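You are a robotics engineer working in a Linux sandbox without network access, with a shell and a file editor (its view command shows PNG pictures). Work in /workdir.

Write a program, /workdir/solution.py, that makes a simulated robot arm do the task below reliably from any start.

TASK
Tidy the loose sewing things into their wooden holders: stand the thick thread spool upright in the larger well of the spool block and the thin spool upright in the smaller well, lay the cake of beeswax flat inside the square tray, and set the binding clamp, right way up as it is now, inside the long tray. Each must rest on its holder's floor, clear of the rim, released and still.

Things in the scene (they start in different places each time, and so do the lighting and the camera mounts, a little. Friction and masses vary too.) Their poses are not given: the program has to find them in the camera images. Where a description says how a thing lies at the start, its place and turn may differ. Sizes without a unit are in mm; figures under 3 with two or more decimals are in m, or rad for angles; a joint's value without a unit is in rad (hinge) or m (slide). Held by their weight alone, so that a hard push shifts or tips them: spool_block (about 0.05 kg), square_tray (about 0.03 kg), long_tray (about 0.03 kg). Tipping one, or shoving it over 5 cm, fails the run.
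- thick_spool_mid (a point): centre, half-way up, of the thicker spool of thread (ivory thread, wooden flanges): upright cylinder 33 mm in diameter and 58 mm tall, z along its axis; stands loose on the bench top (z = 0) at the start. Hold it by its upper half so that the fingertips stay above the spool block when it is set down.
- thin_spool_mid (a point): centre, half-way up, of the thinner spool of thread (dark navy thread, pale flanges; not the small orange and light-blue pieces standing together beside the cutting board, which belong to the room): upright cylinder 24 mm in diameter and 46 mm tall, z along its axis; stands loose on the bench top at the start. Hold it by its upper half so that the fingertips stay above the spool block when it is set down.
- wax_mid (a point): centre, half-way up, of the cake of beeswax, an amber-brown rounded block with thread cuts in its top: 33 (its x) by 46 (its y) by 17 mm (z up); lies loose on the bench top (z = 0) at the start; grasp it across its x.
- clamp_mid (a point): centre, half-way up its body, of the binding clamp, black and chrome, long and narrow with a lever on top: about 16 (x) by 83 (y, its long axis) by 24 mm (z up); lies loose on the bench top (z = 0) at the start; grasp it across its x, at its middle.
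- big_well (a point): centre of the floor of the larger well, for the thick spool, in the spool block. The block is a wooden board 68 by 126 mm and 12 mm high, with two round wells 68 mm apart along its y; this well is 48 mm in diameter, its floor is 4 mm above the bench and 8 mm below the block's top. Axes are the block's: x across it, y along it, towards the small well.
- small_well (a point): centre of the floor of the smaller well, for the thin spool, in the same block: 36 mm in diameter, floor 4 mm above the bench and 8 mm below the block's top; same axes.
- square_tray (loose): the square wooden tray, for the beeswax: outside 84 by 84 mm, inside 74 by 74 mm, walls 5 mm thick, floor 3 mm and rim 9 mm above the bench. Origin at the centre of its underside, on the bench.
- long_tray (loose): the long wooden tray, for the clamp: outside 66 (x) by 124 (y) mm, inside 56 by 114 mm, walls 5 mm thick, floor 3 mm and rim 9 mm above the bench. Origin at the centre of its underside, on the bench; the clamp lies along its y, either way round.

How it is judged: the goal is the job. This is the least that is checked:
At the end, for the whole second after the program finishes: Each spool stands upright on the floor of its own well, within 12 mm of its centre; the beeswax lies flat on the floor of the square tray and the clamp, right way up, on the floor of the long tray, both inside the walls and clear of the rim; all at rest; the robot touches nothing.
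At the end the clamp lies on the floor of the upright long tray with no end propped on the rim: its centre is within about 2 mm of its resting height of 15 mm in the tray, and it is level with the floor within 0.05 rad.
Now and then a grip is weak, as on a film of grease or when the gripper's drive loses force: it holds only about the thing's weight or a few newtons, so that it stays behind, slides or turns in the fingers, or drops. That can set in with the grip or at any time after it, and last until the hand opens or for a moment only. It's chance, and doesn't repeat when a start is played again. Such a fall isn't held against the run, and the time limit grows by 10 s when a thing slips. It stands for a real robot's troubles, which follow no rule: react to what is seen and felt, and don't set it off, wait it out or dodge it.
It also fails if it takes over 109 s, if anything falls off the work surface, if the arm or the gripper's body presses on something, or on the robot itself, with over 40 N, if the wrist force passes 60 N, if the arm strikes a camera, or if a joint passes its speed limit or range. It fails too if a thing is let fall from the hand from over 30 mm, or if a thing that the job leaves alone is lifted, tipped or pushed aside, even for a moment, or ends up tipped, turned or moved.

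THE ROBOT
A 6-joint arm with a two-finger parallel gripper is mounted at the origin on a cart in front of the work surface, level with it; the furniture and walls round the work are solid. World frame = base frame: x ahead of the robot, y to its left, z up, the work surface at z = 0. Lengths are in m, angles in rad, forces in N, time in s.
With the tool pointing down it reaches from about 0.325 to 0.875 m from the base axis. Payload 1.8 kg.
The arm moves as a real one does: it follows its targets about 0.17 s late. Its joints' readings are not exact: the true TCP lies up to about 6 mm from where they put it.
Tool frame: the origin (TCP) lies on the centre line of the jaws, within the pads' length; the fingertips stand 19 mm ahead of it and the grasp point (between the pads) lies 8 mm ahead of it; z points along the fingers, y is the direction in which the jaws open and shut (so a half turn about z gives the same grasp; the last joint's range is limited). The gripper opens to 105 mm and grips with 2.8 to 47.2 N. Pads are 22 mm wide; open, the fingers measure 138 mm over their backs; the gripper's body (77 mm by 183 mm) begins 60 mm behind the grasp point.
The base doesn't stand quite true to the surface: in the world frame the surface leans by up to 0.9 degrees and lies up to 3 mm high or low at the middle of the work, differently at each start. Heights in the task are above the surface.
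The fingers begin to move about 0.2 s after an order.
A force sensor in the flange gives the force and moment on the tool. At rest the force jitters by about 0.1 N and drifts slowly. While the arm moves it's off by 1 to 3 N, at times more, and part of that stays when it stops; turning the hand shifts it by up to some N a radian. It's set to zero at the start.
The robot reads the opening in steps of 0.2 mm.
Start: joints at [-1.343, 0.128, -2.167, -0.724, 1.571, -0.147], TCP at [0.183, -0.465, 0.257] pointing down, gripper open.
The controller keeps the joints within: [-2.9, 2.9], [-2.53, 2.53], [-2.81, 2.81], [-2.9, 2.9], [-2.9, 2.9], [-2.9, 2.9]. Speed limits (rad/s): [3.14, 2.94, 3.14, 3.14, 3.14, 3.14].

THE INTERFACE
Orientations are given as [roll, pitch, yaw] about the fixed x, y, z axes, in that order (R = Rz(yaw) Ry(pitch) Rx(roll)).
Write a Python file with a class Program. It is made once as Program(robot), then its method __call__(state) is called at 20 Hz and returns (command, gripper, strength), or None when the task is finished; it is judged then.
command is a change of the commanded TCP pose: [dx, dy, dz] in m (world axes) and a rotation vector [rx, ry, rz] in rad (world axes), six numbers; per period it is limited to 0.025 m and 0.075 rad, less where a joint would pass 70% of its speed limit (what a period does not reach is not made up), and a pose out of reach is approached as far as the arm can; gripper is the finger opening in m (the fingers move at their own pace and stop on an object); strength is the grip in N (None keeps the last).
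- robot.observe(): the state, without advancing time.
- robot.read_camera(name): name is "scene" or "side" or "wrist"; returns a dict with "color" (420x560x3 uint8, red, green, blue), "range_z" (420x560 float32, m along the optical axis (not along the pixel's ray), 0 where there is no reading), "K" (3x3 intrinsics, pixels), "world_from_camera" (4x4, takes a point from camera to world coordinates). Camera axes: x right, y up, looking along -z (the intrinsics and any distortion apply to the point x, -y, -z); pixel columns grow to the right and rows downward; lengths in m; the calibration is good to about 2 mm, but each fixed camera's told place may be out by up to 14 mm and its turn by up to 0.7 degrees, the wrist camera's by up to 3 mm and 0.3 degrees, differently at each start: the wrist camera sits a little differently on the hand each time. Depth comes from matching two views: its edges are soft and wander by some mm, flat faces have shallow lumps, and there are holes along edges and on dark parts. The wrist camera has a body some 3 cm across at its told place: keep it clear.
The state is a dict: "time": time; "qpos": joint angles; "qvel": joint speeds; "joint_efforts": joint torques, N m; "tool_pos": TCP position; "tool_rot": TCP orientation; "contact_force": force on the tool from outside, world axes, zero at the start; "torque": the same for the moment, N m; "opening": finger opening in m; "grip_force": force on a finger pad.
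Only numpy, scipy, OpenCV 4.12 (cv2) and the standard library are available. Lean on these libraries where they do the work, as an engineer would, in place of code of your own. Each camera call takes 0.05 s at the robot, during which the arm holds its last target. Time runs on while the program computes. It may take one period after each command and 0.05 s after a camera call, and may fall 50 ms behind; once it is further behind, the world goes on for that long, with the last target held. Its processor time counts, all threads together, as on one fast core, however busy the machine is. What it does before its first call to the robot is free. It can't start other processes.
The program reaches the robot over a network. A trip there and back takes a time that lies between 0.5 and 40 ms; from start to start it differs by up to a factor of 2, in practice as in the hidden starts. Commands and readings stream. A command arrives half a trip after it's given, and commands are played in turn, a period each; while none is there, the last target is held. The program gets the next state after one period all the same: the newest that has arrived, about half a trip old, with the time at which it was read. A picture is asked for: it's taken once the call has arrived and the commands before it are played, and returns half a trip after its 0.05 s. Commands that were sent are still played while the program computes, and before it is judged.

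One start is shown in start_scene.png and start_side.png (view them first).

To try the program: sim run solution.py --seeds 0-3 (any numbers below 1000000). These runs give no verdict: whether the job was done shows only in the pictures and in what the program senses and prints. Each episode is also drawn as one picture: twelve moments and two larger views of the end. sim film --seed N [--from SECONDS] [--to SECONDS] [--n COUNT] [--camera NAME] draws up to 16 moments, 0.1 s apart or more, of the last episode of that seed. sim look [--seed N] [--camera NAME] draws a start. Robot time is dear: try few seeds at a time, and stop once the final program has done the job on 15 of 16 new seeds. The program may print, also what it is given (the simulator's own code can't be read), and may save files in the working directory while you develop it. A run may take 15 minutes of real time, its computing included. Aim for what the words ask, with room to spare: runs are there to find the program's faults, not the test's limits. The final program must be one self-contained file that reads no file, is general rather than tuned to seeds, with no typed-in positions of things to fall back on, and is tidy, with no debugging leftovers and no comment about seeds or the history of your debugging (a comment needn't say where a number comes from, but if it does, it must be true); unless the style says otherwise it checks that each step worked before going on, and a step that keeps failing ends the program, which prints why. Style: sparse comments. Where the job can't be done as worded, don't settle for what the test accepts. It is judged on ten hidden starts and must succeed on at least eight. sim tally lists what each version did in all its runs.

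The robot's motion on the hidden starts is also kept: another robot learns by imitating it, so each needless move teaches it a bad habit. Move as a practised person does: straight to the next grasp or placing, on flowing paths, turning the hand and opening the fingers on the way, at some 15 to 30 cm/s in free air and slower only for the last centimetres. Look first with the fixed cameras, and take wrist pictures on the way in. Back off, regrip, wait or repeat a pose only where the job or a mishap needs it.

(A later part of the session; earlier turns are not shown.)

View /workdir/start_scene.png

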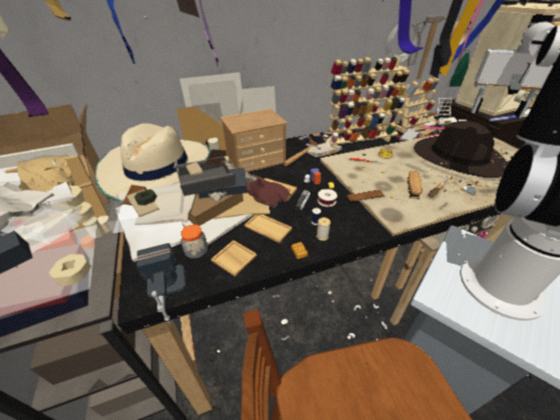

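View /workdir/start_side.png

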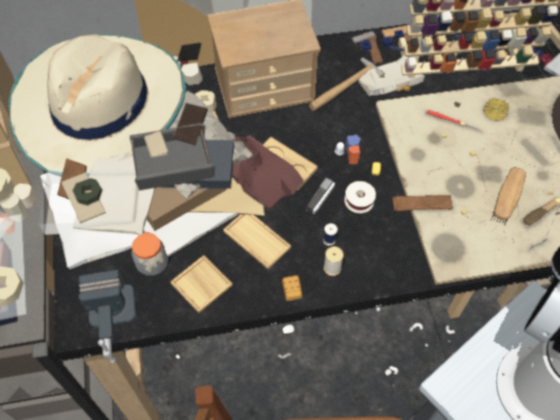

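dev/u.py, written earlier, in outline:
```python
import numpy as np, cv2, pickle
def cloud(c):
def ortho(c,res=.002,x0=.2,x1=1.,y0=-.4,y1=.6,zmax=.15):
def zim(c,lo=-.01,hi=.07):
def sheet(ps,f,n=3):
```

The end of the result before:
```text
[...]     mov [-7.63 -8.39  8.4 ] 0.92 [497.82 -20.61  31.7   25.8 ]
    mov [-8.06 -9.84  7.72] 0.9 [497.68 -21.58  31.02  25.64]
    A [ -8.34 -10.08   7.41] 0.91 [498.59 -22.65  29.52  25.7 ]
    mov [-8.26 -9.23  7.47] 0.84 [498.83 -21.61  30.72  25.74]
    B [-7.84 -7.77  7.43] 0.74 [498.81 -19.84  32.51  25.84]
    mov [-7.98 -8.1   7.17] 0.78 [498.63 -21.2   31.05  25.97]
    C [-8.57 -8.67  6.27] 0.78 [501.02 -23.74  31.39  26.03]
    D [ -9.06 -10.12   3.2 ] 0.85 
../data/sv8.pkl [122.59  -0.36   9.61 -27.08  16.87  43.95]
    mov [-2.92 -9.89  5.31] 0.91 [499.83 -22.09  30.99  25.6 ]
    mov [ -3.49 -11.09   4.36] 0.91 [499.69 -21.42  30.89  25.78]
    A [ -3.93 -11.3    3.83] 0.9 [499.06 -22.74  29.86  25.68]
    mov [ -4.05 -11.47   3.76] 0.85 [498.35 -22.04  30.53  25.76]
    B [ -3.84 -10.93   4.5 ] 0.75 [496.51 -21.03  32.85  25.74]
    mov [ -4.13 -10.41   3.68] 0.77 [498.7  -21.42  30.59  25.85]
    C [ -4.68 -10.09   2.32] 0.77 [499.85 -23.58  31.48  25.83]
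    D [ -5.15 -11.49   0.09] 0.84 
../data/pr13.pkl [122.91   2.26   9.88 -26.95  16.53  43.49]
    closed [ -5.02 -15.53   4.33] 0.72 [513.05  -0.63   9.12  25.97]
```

```bash
cd /workdir/dev; cat > geo.py <<'E'
from u import *
np.set_printoptions(precision=1,suppress=True,linewidth=170)
def H(c):
    W,ok=cloud(c);m=ok&(c['color'].max(2)<90)&(abs(W[...,2])<.015)&(W[...,0]<.8);Q=W[m][::5]
    for tol in (.008,.004,.003):
        A=np.c_[np.ones(len(Q)),Q[:,:2]];k=np.linalg.lstsq(A,Q[:,2],rcond=None)[0];r=Q[:,2]-A@k;Q=Q[abs(r)<tol]
    W[...,2]-=k[0]+W[...,:2]@k[1:];return W,ok
def blob(m,uv):
    n,L=cv2.connectedComponents(m.astype('u1'));return L==L[uv[1],uv[0]]
def get(s,t): return [x for x in pickle.load(open('../data/%s.pkl'%s,'rb'))[0] if x['tag']==t][0]
for s,t,uv in (('sv28','D',(260,100)),('sw24','D',(140,150))):
    c=get(s,t);W,ok=H(c);col=c['color'].astype(int);m=blob(col[...,0]-col[...,2]>45,uv)
    o=c['world_from_camera'][:3,3]
    top=m&ok&(W[...,2]>.0095);(cx,cy),wh,a=cv2.minAreaRect(W[m&ok&(W[...,2]>.006)][:,:2].astype('f')*1000);print(cx,cy,wh,a,np.median(W[top][:,2]))
    n,L,S,_=cv2.connectedComponentsWithStats(cv2.morphologyEx((m&(cv2.medianBlur(W[...,2].astype('f'),5)<.008)).astype('u1'),cv2.MORPH_OPEN,np.ones((7,7))))
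    for i in range(1,n): q=W[(L==i)&ok]*1000;e=cv2.minEnclosingCircle(q[:,:2].astype('f'));print(S[i,4],e,np.hypot(e[0][0]-cx,e[0][1]-cy),np.median(q[:,2]))
im=[]
for s,t,uv in (('sv11','C',(310,90)),('sv33','front20',(268,100)),('sv3','D',(300,125)),('sv34','C',(240,200)),('sv11','C',(462,110)),('sv34','C',(245,100)),('sv34','C',(345,195))):
    c=get(s,t);W,ok=H(c);h=cv2.medianBlur(np.where(ok,W[...,2],0).astype('f'),3);m=blob(h>.005,uv)&ok;q=W[m]*1000;col=c['color'][m][:,::-1]
    t=q[q[:,2]>.62*np.percentile(q[:,2],95)];mu=t.mean(0);e=np.linalg.eigh(np.cov(t[:,:2].T))[1];a=(q-mu)[:,:2]@e
    o=np.full((2,400,600,3),(60,120,60),np.uint8);mm=abs(a[:,0])<4
    o[0][np.clip(390-q[mm,2]*6,0,399).astype(int),np.clip(300+a[mm,1]*6,0,599).astype(int)]=col[mm]
    for (u_,v_),k in zip(a,col): cv2.circle(o[1],(int(300+v_*6),int(200+u_*6)),1,k.tolist(),-1)
    for g in range(10):
        for k in range(7): cv2.circle(o[0],(60*g,390-60*k),2,(0,0,255),-1);cv2.circle(o[1],(60*g,20+60*k),2,(0,0,255),-1)
    im.append(np.vstack(o))
im.append(im[0]*0)
cv2.imwrite('/tmp/a.png',np.vstack([np.hstack(im[:4]),np.hstack(im[4:])]))
E
python3 geo.py
```

View /tmp/a.png

```text
524.30224609375 156.92483520507812 (70.16738891601562, 128.98463439941406) 68.20729064941406 0.011821266689934013
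3230 ((552.7642822265625, 145.55406188964844), 24.54007911682129) 30.64933908939004 4.055835889867905
1717 ((489.2470703125, 170.42010498046875), 19.099592208862305) 37.56311562377259 4.200333379803208
537.5545654296875 299.521240234375 (128.58692932128906, 72.52945709228516) 3.5014991760253906 0.011755312145669395
2436 ((569.5186767578125, 301.0879821777344), 24.170574188232422) 32.00248573648382 4.143863281872305
1040 ((500.9555358886719, 296.9021911621094), 17.767986297607422) 36.69262025785389 4.353611225781057
```

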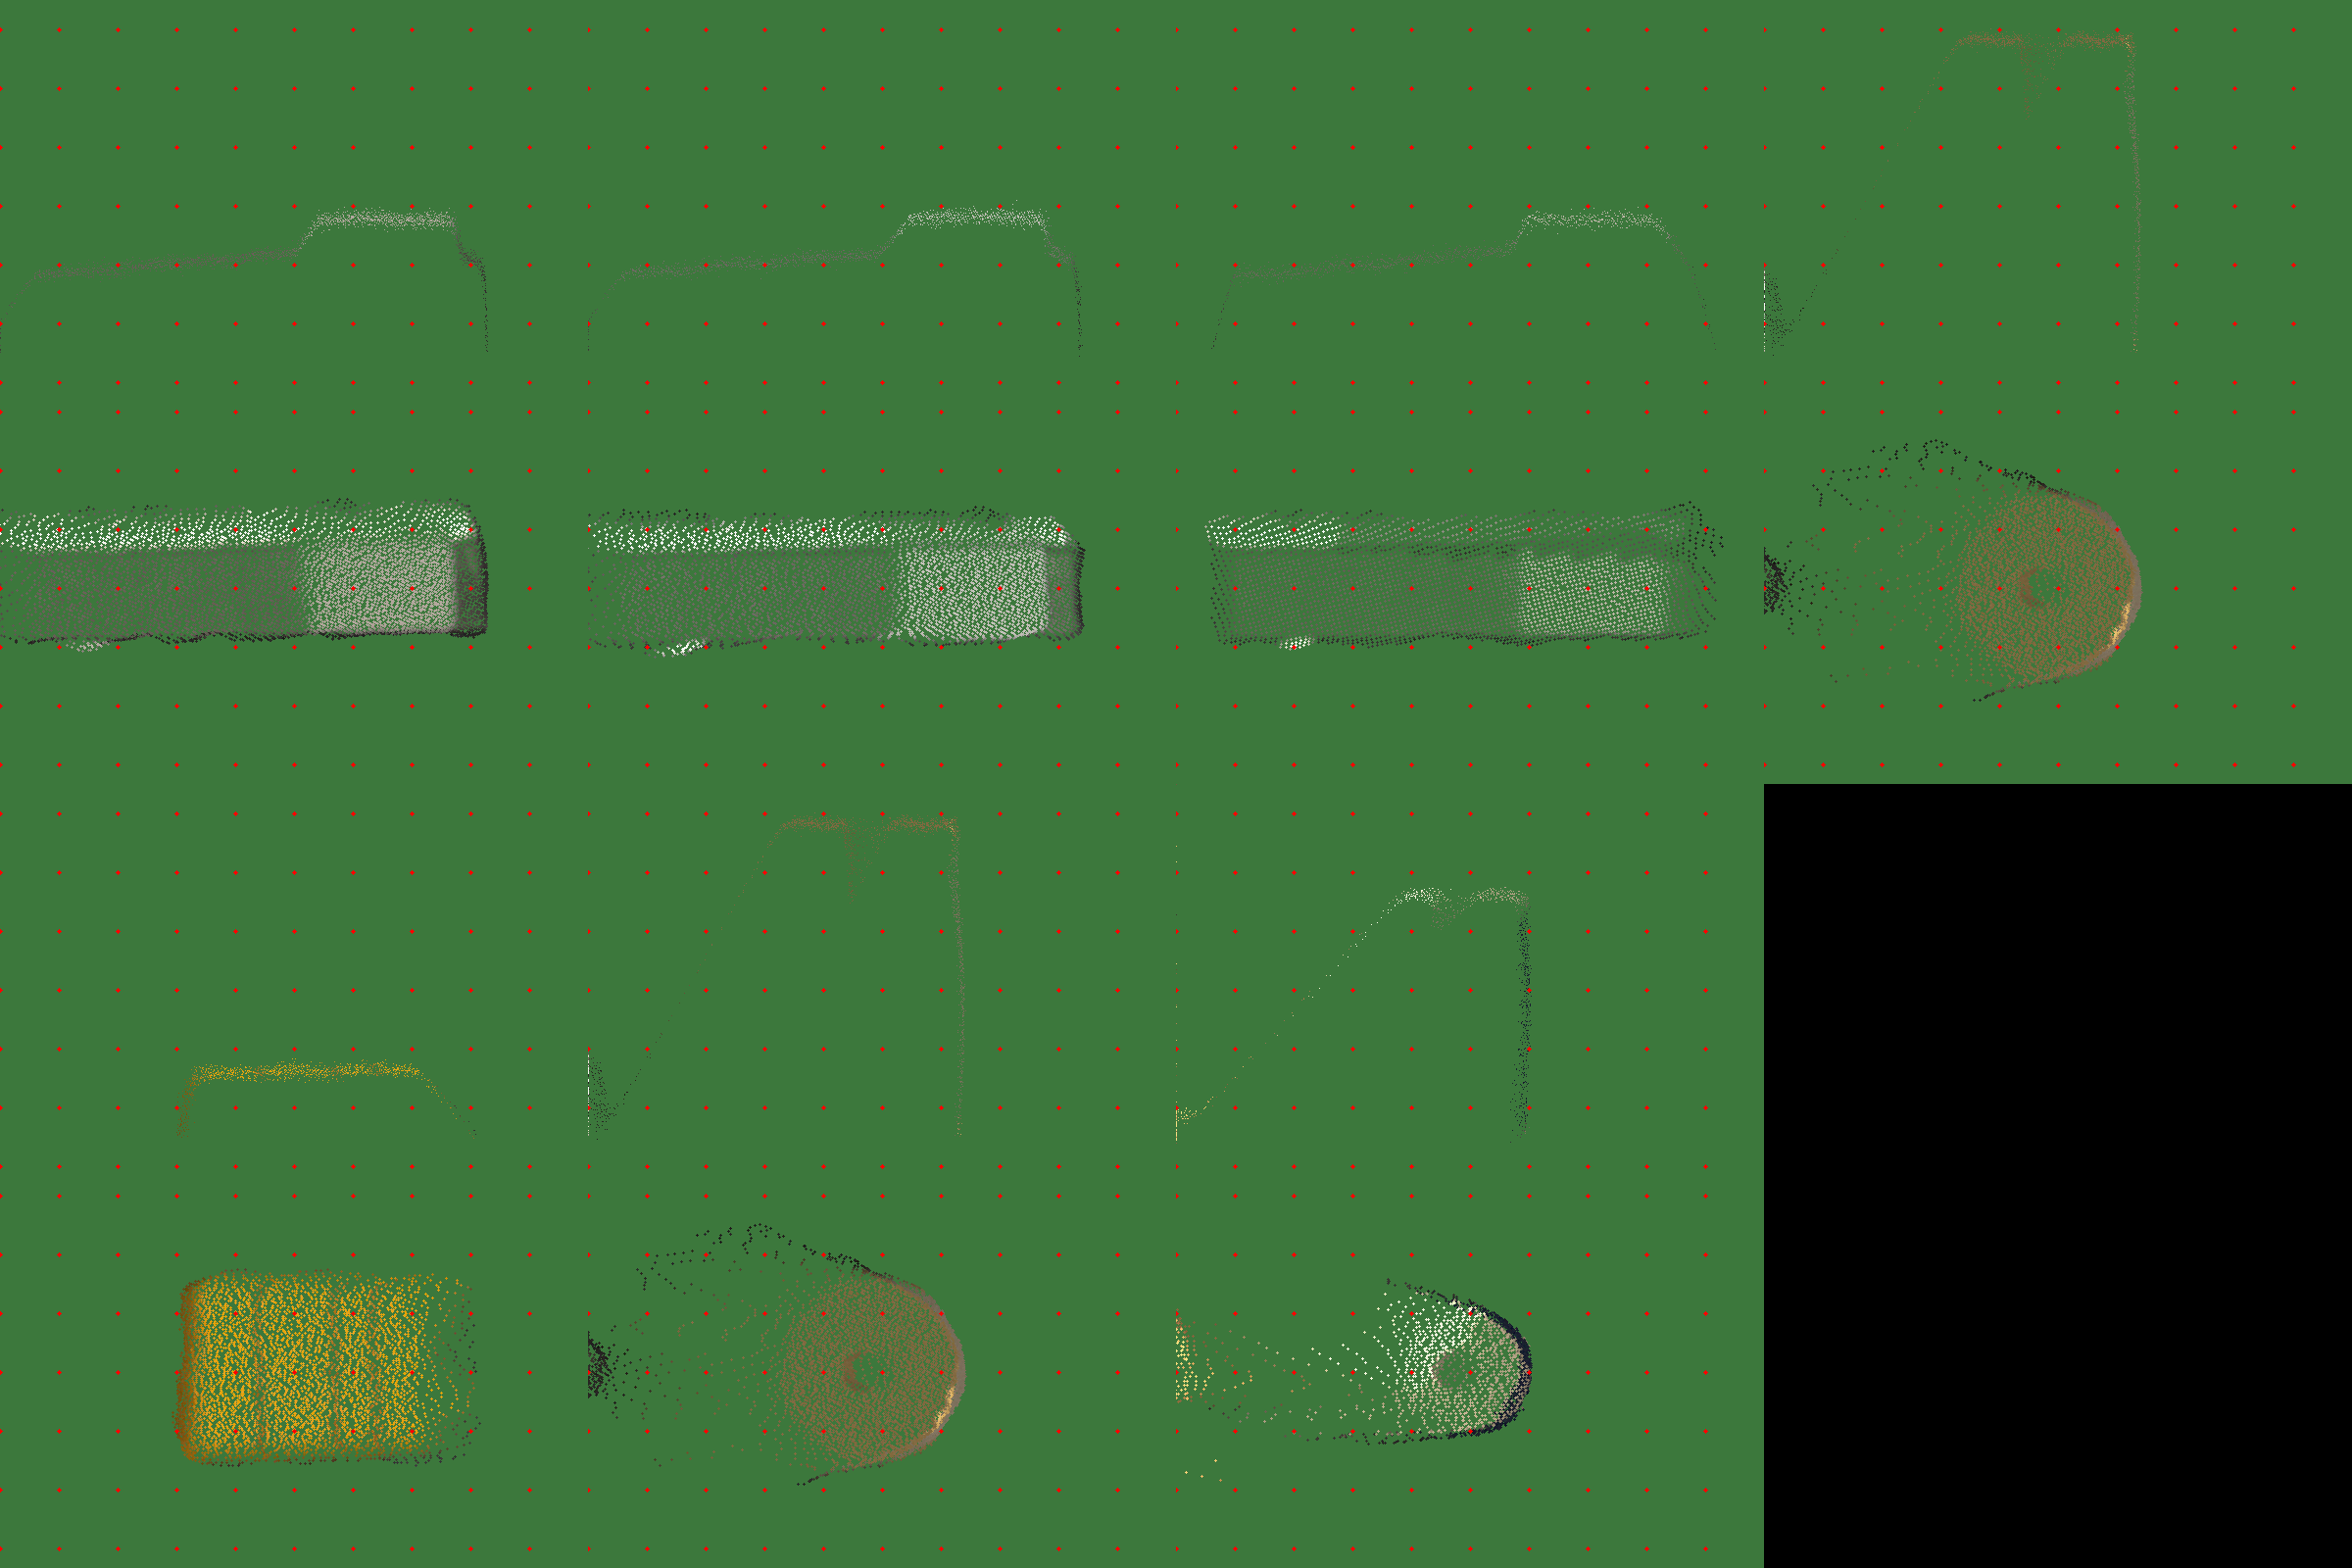

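```bash
cd /workdir/dev; cat > part1.py <<'E'
"""Tidy two spools, a cake of beeswax and a binding clamp into their wooden holders.

Pictures are fused into top-down evidence maps, in which the things are found by their known
outlines, also where they are partly hidden. A hand pose is (x, y, z, yaw, lean), the lean being a
turn about the jaw axis. The job is a generator that is advanced once a period.
"""
from collections import deque
from dataclasses import dataclass, replace

import cv2
import numpy as np
from scipy import fft, ndimage
from scipy.optimize import least_squares
from scipy.spatial.transform import Rotation

cv2.setNumThreads(1)

DT = 0.05
CELL = 0.0025
CORNER = np.array([0.20, -0.40])  # of the mapped area ahead of the robot
GRID = (320, 400)
CELL_XY = (np.moveaxis(np.indices(GRID), 0, -1) * CELL + CORNER).astype(np.float32)
IN_REACH = np.abs(np.linalg.norm(CELL_XY, axis=-1) - 0.6) < 0.275

TIP = 0.019
PAD_HALF_WIDTH = 0.011
PAD_THICKNESS = 0.009
PAD_HEEL = -0.0262
FINGER = 0.0165


@dataclass(frozen=True)
class Kind:
    name: str
    width: float
    length: float
    height: float
    period: float = np.pi  # turn after which it looks the same; 0 if it is round
    holder: str = ""
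    seat: float = 0.0  # place in the holder, along its length
    floor: float = 0.0
    grip: float = 0.0  # height of the fingertips above its underside


BIG_WELL, SMALL_WELL = (-0.031, 0.024), (0.037, 0.018)  # place along the block, radius
THINGS = {k.name: k for k in (
    Kind("thick spool", 0.033, 0.033, 0.058, 0, "block", BIG_WELL[0], 0.004, 0.034),
    Kind("thin spool", 0.024, 0.024, 0.046, 0, "block", SMALL_WELL[0], 0.004, 0.025),
    Kind("wax", 0.033, 0.046, 0.017, np.pi, "square tray", 0, 0.003, 0.007),
    Kind("clamp", 0.020, 0.081, 0.024, np.pi, "long tray", 0, 0.003, 0.008))}
HOLDERS = {k.name: k for k in (
    Kind("block", 0.068, 0.126, 0.012, 2 * np.pi),
    Kind("square tray", 0.084, 0.084, 0.009, np.pi / 2),
    Kind("long tray", 0.066, 0.124, 0.009, np.pi))}
KINDS = THINGS | HOLDERS


@dataclass
class Fix:
    """Where a thing or holder was found; angle is the heading of its length."""
    xy: np.ndarray
    angle: float
    score: float = 0.0
    doubt: float = 0.0
    close: bool = True  # seen by the wrist camera


class Failure(Exception):
    pass


def heading(angle):
    return np.array([np.cos(angle), np.sin(angle)])


def wrap(angle, period=2 * np.pi):
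    return (angle + period / 2) % period - period / 2


def local(xy, centre, angle):
    """Coordinates along and across an outline."""
    d = xy - centre
    return d @ heading(angle), d @ heading(angle + np.pi / 2)


def outside(kind, along, across):
    """Signed distance from an outline."""
    if not kind.period:
        return np.hypot(along, across) - kind.width / 2
    return np.maximum(np.abs(along) - kind.length / 2, np.abs(across) - kind.width / 2)


def footprint(kind, fix, margin):
    return outside(kind, *local(CELL_XY, fix.xy.astype(np.float32), np.float32(fix.angle))) < margin


def cell_of(xy):
    ij = np.rint((xy - CORNER) / CELL).astype(int)
    return np.clip(ij[..., 0], 0, GRID[0] - 1), np.clip(ij[..., 1], 0, GRID[1] - 1)


def grow(image, radius):
    disc = cv2.getStructuringElement(cv2.MORPH_ELLIPSE, (2 * radius + 1,) * 2)
    if image.dtype == bool:
        return cv2.dilate(image.view(np.uint8), disc).view(bool)
    return cv2.dilate(image, disc)


# ---------------------------------------------------------------- pictures

def camera_points(shot, depth):
    k = shot["K"]
    u = ((np.arange(depth.shape[1]) - k[0, 2]) / k[0, 0]).astype(np.float32)
    v = ((np.arange(depth.shape[0]) - k[1, 2]) / k[1, 1]).astype(np.float32)
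    return cv2.merge([depth * u, depth * -v[:, None], -depth])


def calibrate_wrist(shot, state):
    """The wrist camera's told pose in the tool frame, and its offset, measured on the open fingers."""
    tool = np.eye(4)
    tool[:3, :3] = Rotation.from_euler("xyz", state["tool_rot"]).as_matrix()
    tool[:3, 3] = state["tool_pos"]
    mount = np.linalg.inv(tool) @ shot["world_from_camera"]
    x, y, z = cv2.transform(camera_points(shot, shot["range_z"]), mount[:3])[shot["range_z"] > 0].T
    back = state["opening"] / 2 + PAD_THICKNESS

    def middle(values, chosen, expected):
        return np.median(values[chosen]) if chosen.sum() > 20 else expected

    inner = (np.abs(z + 0.042) < 0.008) & (np.abs(x) < 0.006)
    dy = np.mean([middle(y, inner & (np.abs(y - s * back) < 0.006), s * back) for s in (-1, 1)])
    pad = np.abs(np.abs(y - dy) - back + 0.004) < 0.002
    side = middle(x, pad & (np.abs(z + 0.006) < 0.012) & (np.abs(x - 0.012) < 0.008), PAD_HALF_WIDTH)
    heel = middle(z, pad & (np.abs(z - PAD_HEEL) < 0.008) & (np.abs(x - side + 0.008) < 0.005), PAD_HEEL)
    return mount, np.clip([side - PAD_HALF_WIDTH, dy, heel - PAD_HEEL], -0.004, 0.004)


class View:
    """One picture: heights above the bench, colour classes, and what they say about the map."""

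    def __init__(self, shot, bench, mount=None, offset=None, loaded=False):
        self.close = mount is not None
        self.K, self.pose = shot["K"], shot["world_from_camera"].copy()
        depth = cv2.medianBlur(shot["range_z"], 3)
        points = camera_points(shot, depth)
        square = np.ones((3, 3), np.uint8)
        step = cv2.morphologyEx(depth, cv2.MORPH_GRADIENT, square)
        self.valid = depth > 0
        self.smooth = self.valid & (step < depth * np.float32(10 / self.K[0, 0]))
        if self.close:
            self.pose[:3, 3] -= self.pose[:3, :3] @ mount[:3, :3].T @ offset
            self.in_tool = cv2.transform(points, np.c_[mount[:3, :3], mount[:3, 3] - offset])
            hand = cv2.inRange(self.in_tool, (-0.045, -0.11, -0.14), (0.045, 0.11, TIP + 0.003))
            if loaded:
                hand |= cv2.inRange(self.in_tool, (-0.055, -0.025, -0.06), (0.055, 0.025, 0.065))
            self.sharp = self.smooth
            self.valid = self.valid & (cv2.dilate(hand, np.ones((13, 13), np.uint8)) == 0)
            self.smooth = self.smooth & self.valid
        self.points = cv2.transform(points, self.pose[:3])
        self.classify(shot["color"])
        self.bench = self.fit_bench(bench)
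        self.height = cv2.transform(self.points, np.array([[-self.bench[1], -self.bench[2], 1, -self.bench[0]]]))
        self.slack = 0.003 if self.close else 0.009
        self.bare = self.valid & self.grey & (np.abs(self.height) < self.slack + 0.001)

    def classify(self, colour):
        hsv = cv2.cvtColor(cv2.GaussianBlur(colour, (3, 3), 0.7), cv2.COLOR_RGB2HSV)

        def within(low, high):
            return cv2.inRange(hsv, low, high) > 0

        rich = 185 if self.close else 160
        self.wood = within((11, 55, 95), (33, rich, 255))
        self.amber = within((13, rich + 1, 70), (24, 255, 255))
        self.white = within((0, 0, 105), (180, 70, 255))
        self.grey = within((0, 0, 0), (180, 75, 135)) | within((0, 0, 0), (180, 255, 40))
        self.cloth = within((0, 70, 45), (7, 150, 200)) | within((172, 70, 45), (180, 150, 200))
        self.grey &= ~self.cloth

    def fit_bench(self, prior):
        """Plane z = a + b x + c y through the bare bench, drawn weakly to the prior."""
        p = self.points[::4, ::4][(self.grey & self.smooth)[::4, ::4]].astype(float)
        p = p[IN_REACH[cell_of(p[:, :2])]]
        rows, plane = np.c_[np.ones(len(p)), p[:, :2]], prior
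        pull = np.diag([1.0, 0.3, 0.3])
        for band in (0.025, 0.012, 0.008) if not self.close else (0.012, 0.005, 0.0025, 0.0025):
            on = np.abs(p[:, 2] - rows @ plane) < band
            if on.sum() < 150:
                return prior
            a = rows[on]
            plane = np.linalg.solve(a.T @ a + pull, a.T @ p[on, 2] + pull @ prior)
        return plane

    def homography(self, level):
        """From map cells at a height above the bench to pixels."""
        a, b, c = self.bench
        x0, y0 = CORNER
        world = np.array([[0, CELL, x0], [CELL, 0, y0], [c * CELL, b * CELL, a + b * x0 + c * y0 + level], [0, 0, 1]])
        return self.K @ np.diag([1, -1, -1]) @ (np.linalg.inv(self.pose) @ world)[:3]

    def evidence(self):
        """Maps with 1 where a kind's surface is seen, -1 where a ray passes through, 0 if hidden."""
        height = np.where(self.valid, self.height, np.float32(1))
        height[self.bare] = 0
        code = self.bare.view(np.uint8).copy()
        solid = self.smooth if self.close else self.valid
        for bit, colour in enumerate((self.wood, self.amber, self.white, self.grey & ~self.bare), 1):
            code |= (colour & solid).view(np.uint8) << bit
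        flags = cv2.INTER_NEAREST | cv2.WARP_INVERSE_MAP
        hit, free = {}, {}
        for level in (3.5, 10.5, 16, 21, 46, 58):
            h = self.homography(level / 1000)
            gap = cv2.warpPerspective(height, h, GRID[::-1], flags=flags, borderValue=1) - np.float32(level / 1000)
            codes = cv2.warpPerspective(code, h, GRID[::-1], flags=flags)
            hit[level] = codes * (np.abs(gap) < self.slack + 0.0005)
            free[level] = (gap < -self.slack - 0.0005) | (codes & 1 > 0)

        def layer(bit, levels, clear):
            seen = np.bitwise_or.reduce([hit[z] for z in levels]) & (1 << bit) > 0
            empty = np.logical_or.reduce([free[z] for z in clear])
            return seen.view(np.int8) - (empty & ~seen).view(np.int8)

        maps = {"wood": layer(1, (3.5, 10.5), (3.5,)),
                "wax": layer(2, (3.5, 10.5, 16), (3.5, 10.5, 16)),
                "clamp": layer(4, (10.5, 16, 21), (3.5, 10.5, 16)),
                "thin spool": layer(3, (46,), (3.5, 21, 46)),
                "thick spool": layer(1, (58,), (3.5, 21, 58))}
        raised, sunk = hit[10.5] & 2 > 0, hit[3.5] & 2 > 0
        maps["relief"] = raised.view(np.int8) - sunk.view(np.int8)
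        if not self.close:
            maps["relief"][:] = maps["clamp"][:] = 0
        return maps

    def skyline(self):
        """Highest point seen in each cell, with and without cloth; -1 where there is none."""
        keep = (self.smooth & (self.height > -0.02) & (self.height < 0.22))[::2, ::2]
        cells = np.ravel_multi_index(cell_of(self.points[::2, ::2, :2][keep]), GRID)
        heights, firm = self.height[::2, ::2][keep], ~grow(self.cloth, 2)[::2, ::2][keep]
        maps = np.full((2, GRID[0] * GRID[1]), -1, np.float32)
        np.maximum.at(maps[0], cells, heights)
        np.maximum.at(maps[1], cells[firm], heights[firm])
        return maps.reshape(2, *GRID)

    def wood_outline(self):
        """For pixels on a border of wood against bench: where their rays meet the bench, and their run per height."""
        low = self.valid & (self.height < 0.015)
        edge = self.wood & grow(~self.wood, 1) & grow(self.grey, 2) & ~grow(~low, 3)
        v, u = np.nonzero(edge)
        rays = np.c_[(u - self.K[0, 2]) / self.K[0, 0], (self.K[1, 2] - v) / self.K[1, 1], -np.ones(len(u))]
        rays, eye = rays @ self.pose[:3, :3].T, self.pose[:3, 3]
        a, slope = self.bench[0], self.bench[1:]
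        run = rays[:, :2] / (rays[:, 2] - rays[:, :2] @ slope)[:, None]
        foot = eye[:2] - run * (eye[2] - a - eye[:2] @ slope)
        reach = np.linalg.norm(np.c_[foot, np.zeros(len(u))] - eye, axis=1)
        return np.c_[foot, run, reach]


# ---------------------------------------------------------------- finding things

class Matcher:
    """Scores every place and turn of an outline in a window of the evidence maps."""

    def __init__(self, kind):
        self.kind = kind
        self.size = n = 128 if kind.name in HOLDERS else 80
        self.angles = np.arange(0, kind.period - 1e-6, np.radians(5)) if kind.period else np.zeros(1)
        offsets = np.stack(np.meshgrid(*[fft.fftfreq(n, 1 / n) * CELL] * 2, indexing="ij"), -1)
        stencils = []
        for angle in self.angles:
            along, across = local(offsets, 0, angle)
            d = outside(kind, along, across)
            parts = [np.clip(0.5 - d / CELL, 0, 1), (d > 0.005) & (d < 0.011)]
            if kind.name == "block":
                well = np.minimum(*[np.hypot(along - at, across) - r for at, r in (BIG_WELL, SMALL_WELL)])
                parts.append((d < -0.002) * np.clip(well / 0.003, -1, 1))
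            elif kind.name in HOLDERS:
                parts.append(-1.0 * (d < -0.007))
            stencils.append(parts)
        self.spectra = np.conj(fft.rfft2(np.array(stencils, np.float32)))
        self.area = stencils[0][0].sum()
        self.span = int(n / 2 - (np.hypot(kind.width, kind.length) / 2 + 0.005) / CELL)

    def window(self, image, i, j):
        return cv2.getRectSubPix(image, (self.size + 1,) * 2, (int(j), int(i)))[:-1, :-1]

    def match(self, evidence, relief, near):
        """Mean and spread of the poses that fit about as well as the best."""
        kind, n, span = self.kind, self.size, self.span
        i, j = cell_of(near)
        e = self.window(evidence, i, j)
        seen, empty = np.maximum(e, 0), np.maximum(-e, 0)
        layers = [seen - 2 * empty, -2 * seen]
        if kind.name in HOLDERS:
            layers.append(0.6 * self.window(relief, i, j))
        spectrum = sum(self.spectra[:, k] * s for k, s in enumerate(fft.rfft2(np.array(layers))))
        inner = slice(n // 2 - span, n // 2 + span + 1)
        scores = fft.irfft2(spectrum, (n, n))[:, inner, inner]
        best, softness = scores.max(), 2 + 0.006 * self.area
        a, di, dj = np.nonzero(scores > best - 5 * softness)
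        weights = np.exp((scores[a, di, dj] - best) / softness)
        weights /= weights.sum()
        xy = CORNER + CELL * (np.c_[i + di, j + dj] - span)
        first = self.angles[a[weights.argmax()]]
        turns = wrap(self.angles[a] - first, kind.period or 1)
        centre, turn = weights @ xy, weights @ turns
        spread = ((xy - centre) ** 2).sum(1) + ((turns - turn) * kind.length / 3) ** 2
        return Fix(centre, first + turn, best / self.area, np.sqrt(weights @ spread))


def fit_outline(kind, fix, outline):
    """Refine a holder's pose on its silhouette; also gives how far off its seats may be."""
    near = np.abs(outside(kind, *local(outline[:, :2], fix.xy, fix.angle))) < 0.025
    foot, run, reach = np.split(outline[near], [2, 4], axis=1)
    reach = reach[:, 0]
    half = np.array([kind.length, kind.width] * 2) / 2
    start = np.r_[fix.xy, fix.angle]
    pose, prior = start.copy(), np.diag([1 / 0.015, 1 / 0.015, 1 / 0.25]) ** 2
    information = prior
    for band in (0.007, 0.005, 0.003, 0.003, 0.002):
        normals = heading(pose[2] + np.arange(4) * np.pi / 2)
        gaps = (foot - pose[:2]) @ normals + np.minimum(kind.height * run @ normals, 0) - half
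        side = gaps.argmax(1)
        miss = gaps.max(1) + reach * 0.001
        normal = normals.T[side]
        lever = ((foot - pose[:2]) * normal[:, ::-1] * [-1, 1]).sum(1)
        rows = np.c_[-normal, lever]
        weights = np.maximum(1 - (miss / band) ** 2, 0) ** 2 / (0.012 * reach) ** 2
        information = (rows.T * weights) @ rows + prior
        pose -= np.linalg.solve(information, (rows.T * weights) @ miss + prior @ (pose - start))
    variance = np.diag(np.linalg.inv(information))
    return pose[:2], pose[2], np.sqrt(variance @ [1, 1, (kind.length / 3) ** 2])


class Bench:
    """What is known of the work surface."""

    def __init__(self):
        self.matchers = {name: Matcher(kind) for name, kind in KINDS.items()}
        self.plane = np.zeros(3)
        self.fixes = {}
        self.sums = {name: np.zeros((2, *GRID), np.float32) for name in (*THINGS, "wood", "relief")}
        self.sky = np.full((2, *GRID), -1, np.float32)
        self.outline = np.zeros((0, 5))
        self.far_maps = self.far_sky = self.far_fixes = None

    def level(self, xy):
        return self.plane[0] + xy @ self.plane[1:]

    def add(self, view):
        maps = view.evidence()
        if not view.close:
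            self.far_maps = maps
            self.far_sky = np.array([cv2.morphologyEx(m, cv2.MORPH_CLOSE, np.ones((3, 3))) for m in view.skyline()])
            return
        yield
        self.plane = view.bench
        eye = view.pose[:3, 3].astype(np.float32)
        squared = (CELL_XY[..., 0] - eye[0]) ** 2 + (CELL_XY[..., 1] - eye[1]) ** 2 + eye[2] ** 2
        weight = (np.float32(0.1) / squared) ** 2
        for name, layer in maps.items():
            self.sums[name][0] += weight * layer
            self.sums[name][1] += weight * np.abs(layer)
        np.maximum(self.sky, view.skyline(), out=self.sky)
        self.outline = np.r_[self.outline, view.wood_outline()]

    def fused(self, name):
        total, weight = self.sums[name]
        return np.where(weight > 0, total / (weight + np.float32(1e-9)), self.far_maps[name]).astype(np.float32)

    def sure(self, name):
        fix = self.fixes.get(name)
        limit = {"block": 0.002, "thick spool": 0.003, "thin spool": 0.003}.get(name, 0.005)
        return fix is not None and fix.close and fix.doubt < limit

    def finish(self, name, fix):
        """Mark a match as seen from close by or not, and refine it if it is a holder."""
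        kind = KINDS[name]
        total, weight = self.sums["wood" if name in HOLDERS else name]
        inside = footprint(kind, fix, 0)
        fix.close = (total[inside] > 0).sum() > 0.6 * (self.fused("wood" if name in HOLDERS else name)[inside] > 0).sum()
        if name in HOLDERS and fix.close:
            fix.xy, fix.angle, error = fit_outline(kind, fix, self.outline)
            fix.doubt = error if fix.doubt < 0.006 else fix.doubt
        self.fixes[name] = fix

    def spots(self, evidence, smallest, count):
        """Middles of the biggest patches of evidence."""
        _, _, stats, middles = cv2.connectedComponentsWithStats(grow((evidence > 0.3) & IN_REACH, 1).view(np.uint8))
        order = [k for k in np.argsort(-stats[:, 4]) if k and stats[k, 4] > smallest]
        return [CORNER + CELL * middles[k, ::-1] for k in order[:count]]

    def find_holders(self, names):
        wood, relief = self.fused("wood"), self.fused("relief")
        _, labels, stats, _ = cv2.connectedComponentsWithStats((wood > 0.3).view(np.uint8))
        wood[(stats[:, 4] * CELL ** 2 > 0.035)[labels] & (labels > 0)] = -1
        for name in HOLDERS:
            if self.sure(name):
                if name in names:
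                    self.finish(name, replace(self.fixes[name]))
                wood[footprint(HOLDERS[name], self.fixes[name], 0.005)] = -1
        missing = [name for name in HOLDERS if not self.sure(name)]
        yield
        while missing:
            found = []
            for spot in self.spots(wood, 80, len(missing) + 3):
                found += [(self.matchers[name].match(wood, relief, spot), name) for name in missing]
                yield
            if not found:
                break
            for _ in list(missing):
                fix, name = max(found, key=lambda f: f[0].score * self.matchers[f[1]].area)
                if fix.score < 0.06:
                    break
                self.finish(name, fix)
                wood[footprint(HOLDERS[name], fix, 0.005)] = -1
                missing.remove(name)
                rivals = [f for f in found if f[1] != name]
                found = [f for f in rivals if np.linalg.norm(f[0].xy - fix.xy) > 0.07]
                if not found:
                    break
            break
        for name in missing:
            self.fixes.pop(name, None)

    def find_thing(self, name):
        kind, matcher, evidence = THINGS[name], self.matchers[name], self.fused(name)
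        if self.sure(name):
            spots = [self.fixes[name].xy]
        else:
            evidence[(self.far_sky[1] > 0.075) & (evidence > 0) & (kind.period == 0)] = 0
            spots = self.spots(evidence, 20, 6)
        fix = max((matcher.match(evidence, None, spot) for spot in spots), key=lambda f: f.score, default=None)
        if fix and fix.score > (0.06 if kind.period else 0.3):
            self.finish(name, fix)
        else:
            self.fixes.pop(name, None)

    def register(self):
        """Shift the fixed camera's maps onto the wrist camera's, by the things both have seen."""
        moves = [self.fixes[name].xy - fix.xy for name, fix in self.far_fixes.items()
                 if self.sure(name) and fix.score > 0.5]
        moves = [m for m in moves if np.linalg.norm(m) < 0.04]
        if moves:
            cells = np.rint(np.median(moves, axis=0) / CELL).astype(int)
            self.far_maps = {name: np.roll(m, cells, (0, 1)) for name, m in self.far_maps.items()}
            self.far_sky = np.roll(self.far_sky, cells, (1, 2))
            for name, fix in self.far_fixes.items():
                fix.xy = fix.xy + cells * CELL

    def update(self, view, names):
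        """Take in a picture and look for the named things, in pieces that each fit in a period."""
        yield from self.add(view)
        yield
        for name in names:
            if name in THINGS:
                self.find_thing(name)
        yield
        if self.far_fixes:
            self.register()
        yield from self.find_holders(names)
        if not view.close:
            self.far_fixes = {name: replace(fix) for name, fix in self.fixes.items()}
E
cat > tp.py <<'E'
import sys,time,pickle,importlib,numpy as np,cv2
S=importlib.import_module(sys.argv[1])
def draw(B,name):
    ims=[]
    for k in ('wood','relief','clamp','wax'):
        e=B.fused(k)
        if k=='wax': e=np.where(B.fused('thin spool')>0,1,np.where(B.fused('thick spool')>0,1,e))
        im=cv2.cvtColor((e*100+110).astype('u1'),cv2.COLOR_GRAY2BGR);im=cv2.resize(im,None,fx=2,fy=2,interpolation=0)
        for n,f in B.fixes.items():
            K=S.KINDS[n];c=(f.xy-S.CORNER)/S.CELL*2+.5
            b=cv2.boxPoints(((c[1],c[0]),(K.width/S.CELL*2,K.length/S.CELL*2),-np.degrees(f.angle)))
            cv2.polylines(im,[np.rint(b).astype('i')],True,(0,200,0) if B.sure(n) else (0,0,255))
            if n=='block': q=(f.xy+S.heading(f.angle)*.037-S.CORNER)/S.CELL*2;cv2.circle(im,(int(q[1]),int(q[0])),14,(255,0,0))
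        ims.append(im[::-1,::-1][110:530,130:620].copy())
    cv2.putText(ims[0],name,(5,20),0,.7,(0,255,255),2)
    return np.hstack(ims)
def show(B): return ' | '.join('%s %.0f,%.0f,%.0f s%.2f d%.1f%s'%(n[:6],*(f.xy*1000),np.degrees(f.angle),f.score,f.doubt*1000,'*' if B.sure(n) else '') for n,f in sorted(B.fixes.items()))
if __name__=='__main__':
  out=[]
  for s in sys.argv[2:]:
    p,l=pickle.load(open('../data/%s.pkl'%s,'rb'));B=S.Bench();mount,off=S.calibrate_wrist(p[2],p[2]['st']);print(s,off*1000)
    for c in p[1:2]+p[3:]:
        t=time.process_time();v=S.View(c,B.plane,*((mount,off) if c['name']=='wrist' else ()));ts=[time.process_time()-t];t=time.process_time()
        for _ in B.update(v,list(S.KINDS)): ts.append(time.process_time()-t);t=time.process_time()
        ts.append(time.process_time()-t)
        print(' ',c['tag'],show(B), [int(x*1000) for x in ts] if len(out)<1 else '')
    out.append(draw(B,s))
  cv2.imwrite('/tmp/a.png',np.vstack(out))
E
python3 tp.py part1 sv3 sv24 sv28 sv34
```

View /tmp/a.png

```text
sv3 [-0.32551402  1.1583977  -0.8318685 ]
  s block 574,289,90 s1.00 d66.0 | long t 538,-414,85 s0.23 d5.8 | square 616,-59,84 s0.86 d1.9 | thick  662,377,0 s0.42 d4.1 [4, 11, 7, 1, 15, 10, 10, 10, 10, 10, 2]
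  mov block 574,289,90 s1.00 d66.0 | long t 630,109,159 s0.19 d4.8 | square 617,-58,85 s0.93 d1.1 | thick  662,377,0 s0.42 d4.1 [4, 7, 3, 24, 1, 77, 46, 34, 46, 47, 48, 2]
  mov block 574,289,-90 s1.00 d66.0 | long t 634,110,160 s0.17 d12.2 | square 618,-57,84 s1.18 d0.8* | thick  662,377,0 s0.42 d4.1 | wax 415,98,115 s0.44 d1.6* [16, 19, 15, 36, 1, 11, 11, 10, 10, 10, 10, 3]
  A block 576,291,-90 s1.00 d66.0 | clamp 497,180,15 s0.54 d0.6* | long t 633,109,158 s0.19 d16.6 | square 618,-58,84 s1.18 d0.6* | thick  662,377,0 s0.42 d4.1 | wax 415,98,115 s0.44 d1.6* [4, 7, 4, 12, 3, 17, 9, 9, 8, 9, 2]
  mov block 634,107,119 s0.28 d53.0 | clamp 498,180,15 s0.57 d1.0* | long t 575,290,0 s1.09 d1.1 | square 618,-58,84 s1.18 d0.4* | thick  665,380,0 s0.42 d4.1 | wax 415,99,115 s0.43 d1.5* [5, 7, 3, 9, 3, 9, 9, 8, 8, 8, 2]
  B block 631,110,280 s0.35 d62.3 | clamp 498,180,15 s0.59 d1.2* | long t 572,293,-0 s1.27 d1.9* | square 617,-58,84 s1.18 d0.3* | thick  665,380,0 s0.42 d4.1 | wax 416,96,116 s0.40 d1.9* [4, 7, 3, 9, 3, 12, 10, 9, 9, 10, 3]
  mov block 633,102,320 s0.35 d81.9 | clamp 498,178,15 s0.68 d0.6* | long t 571,293,0 s1.27 d1.1* | square 617,-58,84 s1.18 d0.2* | thick  662,377,0 s0.42 d4.1 | thin s 485,85,0 s0.34 d0.8* | wax 415,96,116 s0.45 d1.7* [5, 7, 4, 10, 5, 7, 8, 6, 6, 2]
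  C block 634,108,339 s0.49 d86.6 | clamp 497,180,15 s0.60 d1.3* | long t 571,293,0 s1.27 d0.6* | square 617,-59,84 s1.18 d0.2* | thick  419,212,0 s0.52 d1.5* | thin s 485,85,0 s0.31 d0.8* | wax 413,98,118 s0.54 d1.1* [5, 7, 4, 9, 5, 6, 5, 6, 6, 2]
  D block 635,108,339 s0.49 d85.5 | clamp 497,180,15 s0.63 d0.6* | long t 571,293,1 s1.27 d0.4* | square 617,-59,84 s1.18 d0.2* | thick  420,212,0 s0.62 d0.3* | thin s 485,85,0 s0.31 d0.7* | wax 413,98,117 s0.56 d1.6* [4, 7, 3, 7, 6, 7, 7, 6, 6, 2]
sv24 [ 1.7053475  -1.2542735   0.77429414]
  s block 707,-30,-87 s0.99 d68.1 | long t 545,285,5 s0.92 d1.1 | square 542,172,83 s0.99 d1.6 | thin s 451,87,0 s0.58 d1.5 
  mov block 545,286,-83 s0.97 d67.7 | long t 707,-28,175 s0.91 d1.0 | square 542,172,83 s0.99 d1.6 | thin s 451,87,0 s0.58 d1.5 
  mov block 545,286,-83 s0.97 d67.7 | clamp 447,120,86 s0.06 d5.6 | long t 707,-24,176 s0.97 d2.2 | square 542,175,85 s0.93 d1.0 | thin s 447,92,0 s0.70 d1.7 
  A block 545,286,-83 s0.97 d67.7 | long t 700,-19,-1 s1.31 d0.8* | square 535,183,82 s1.18 d2.0* | thin s 447,92,0 s0.74 d1.4 | wax 514,81,71 s0.45 d2.0* 
  mov block 538,296,-83 s0.97 d67.3 | long t 700,-19,-1 s1.31 d0.5* | square 535,182,84 s1.18 d0.8* | thin s 447,92,0 s0.74 d1.4 | wax 514,81,70 s0.53 d1.9* 
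  B block 537,295,183 s1.03 d2.4 | long t 700,-19,-1 s1.31 d0.4* | square 535,182,84 s1.18 d0.7* | thick  446,92,0 s0.38 d1.3* | thin s 445,94,0 s0.44 d2.8 | wax 514,81,71 s0.53 d1.9* 
  mov block 537,296,184 s1.15 d1.1* | long t 700,-19,-1 s1.31 d0.3* | square 534,182,83 s1.18 d0.5* | thick  445,92,0 s0.53 d1.1* | thin s 446,92,0 s0.41 d2.7 | wax 513,80,71 s0.44 d1.6* 
  C block 536,296,184 s1.15 d0.7* | clamp 645,143,13 s0.06 d29.8 | long t 699,-19,-1 s1.31 d0.3* | square 534,182,83 s1.18 d0.5* | thick  445,95,0 s0.58 d1.0* | thin s 445,96,0 s0.74 d1.3 | wax 512,82,73 s0.49 d1.8* 
  D block 536,296,184 s1.15 d0.6* | clamp 645,141,17 s0.06 d28.8 | long t 699,-19,-1 s1.31 d0.3* | square 534,182,83 s1.18 d0.3* | thick  445,95,0 s0.59 d0.7* | thin s 445,95,0 s0.79 d1.1 | wax 512,82,72 s0.53 d1.2* 
sv28 [ 0.674217  -0.4329458  1.3928432]
  s block 534,304,-85 s0.99 d66.0 | long t 522,162,160 s0.87 d1.7 | square 683,-36,10 s0.95 d1.6 | thin s 413,23,0 s0.48 d1.3 
  mov block 534,304,-85 s0.99 d66.0 | clamp 619,65,54 s0.08 d30.5 | long t 522,162,160 s0.87 d1.7 | square 683,-36,10 s1.11 d1.6 | thick  418,12,0 s0.30 d1.6* 
  mov block 534,304,-85 s0.99 d66.0 | long t 521,162,159 s0.84 d2.2 | square 684,-35,10 s1.22 d1.5 | thick  419,8,0 s0.42 d1.6* | thin s 472,62,0 s0.31 d9.4 
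  A block 525,158,158 s1.35 d1.1* | long t 534,304,5 s0.98 d1.7 | square 684,-39,8 s1.39 d0.6* | thick  420,8,0 s0.34 d0.8* 
  mov block 524,158,158 s1.35 d0.8* | long t 537,300,5 s0.96 d1.3 | square 684,-39,8 s1.39 d0.4* | thick  420,8,0 s0.42 d1.0* 
  B block 524,158,158 s1.35 d0.7* | clamp 411,204,110 s0.10 d2.1* | long t 535,298,0 s1.09 d2.1 | square 684,-38,8 s1.39 d0.3* | thick  422,8,0 s0.51 d0.8* | thin s 475,60,0 s0.33 d1.4* 
  mov block 523,159,158 s1.35 d0.6* | clamp 410,206,110 s0.13 d1.4* | long t 533,300,6 s1.22 d1.0* | square 684,-38,8 s1.39 d0.2* | thick  422,8,0 s0.52 d1.3* | thin s 474,62,0 s0.38 d1.5* 
  C block 523,159,158 s1.35 d0.3* | clamp 410,207,110 s0.52 d1.5* | long t 532,300,6 s1.22 d0.5* | square 684,-38,8 s1.39 d0.2* | thick  422,8,0 s0.51 d1.4* | thin s 473,63,0 s0.43 d0.5* | wax 628,107,48 s0.09 d3.9* 
  D block 523,158,158 s1.35 d0.3* | clamp 410,207,110 s0.55 d0.7* | long t 533,299,6 s1.22 d0.4* | square 684,-38,8 s1.39 d0.2* | thick  422,8,0 s0.51 d1.4* | thin s 473,63,0 s0.43 d0.5* | wax 628,107,48 s0.09 d3.9* 
sv34 [-2.5395937  -0.6789416   0.03966503]
  s block 525,310,-70 s0.89 d66.0 | long t 572,208,1 s0.85 d2.1 | square 456,-417,45 s0.39 d9.2 
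  mov block 525,310,-70 s0.89 d66.0 | clamp 518,107,67 s0.16 d8.7 | long t 572,208,1 s0.85 d2.1 | square 810,-95,63 s0.08 d25.6 
  mov block 525,310,110 s0.89 d66.0 | clamp 525,103,50 s0.43 d1.5* | long t 572,208,1 s0.85 d2.1 | square 794,-123,57 s0.11 d14.5 | thick  450,75,0 s0.45 d1.0* 
  A block 525,310,-70 s0.89 d66.0 | clamp 525,104,50 s0.40 d1.4* | long t 580,211,3 s1.10 d2.2* | thick  450,75,0 s0.45 d0.7* | wax 456,202,32 s0.13 d2.2* 
  mov block 531,315,187 s0.94 d34.4 | clamp 525,103,50 s0.48 d1.0* | long t 580,212,4 s1.10 d1.1* | square 645,136,6 s0.15 d3.8 | thick  450,75,0 s0.44 d0.7* | wax 455,201,32 s0.14 d2.2* 
  B block 529,315,174 s0.98 d50.1 | clamp 525,103,50 s0.52 d1.3* | long t 580,212,4 s1.10 d1.0* | square 646,137,10 s0.13 d6.1 | thick  452,73,0 s0.54 d1.2* | thin s 453,67,0 s0.40 d0.9* | wax 456,201,33 s0.21 d1.8* 
  mov block 526,313,200 s1.14 d1.0* | clamp 525,103,50 s0.56 d1.0* | long t 580,212,4 s1.10 d0.8* | square 647,137,10 s0.13 d7.3 | thick  452,73,0 s0.65 d1.2* | thin s 452,69,0 s0.46 d1.4* | wax 457,200,31 s0.50 d1.3* 
  C block 526,313,200 s1.14 d0.6* | clamp 525,103,50 s0.61 d0.6* | long t 581,212,4 s1.10 d0.6* | square 704,199,7 s0.10 d46.8 | thick  450,75,0 s0.66 d0.7* | thin s 450,71,0 s0.39 d1.9* | wax 456,201,34 s0.50 d2.0* 
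  D block 526,313,200 s1.14 d0.5* | clamp 525,103,50 s0.58 d0.5* | long t 581,211,3 s1.10 d0.5* | square 704,200,7 s0.10 d46.3 | thick  450,75,0 s0.66 d0.7* | thin s 451,72,0 s0.35 d7.3 | wax 456,202,33 s0.55 d1.7*
```

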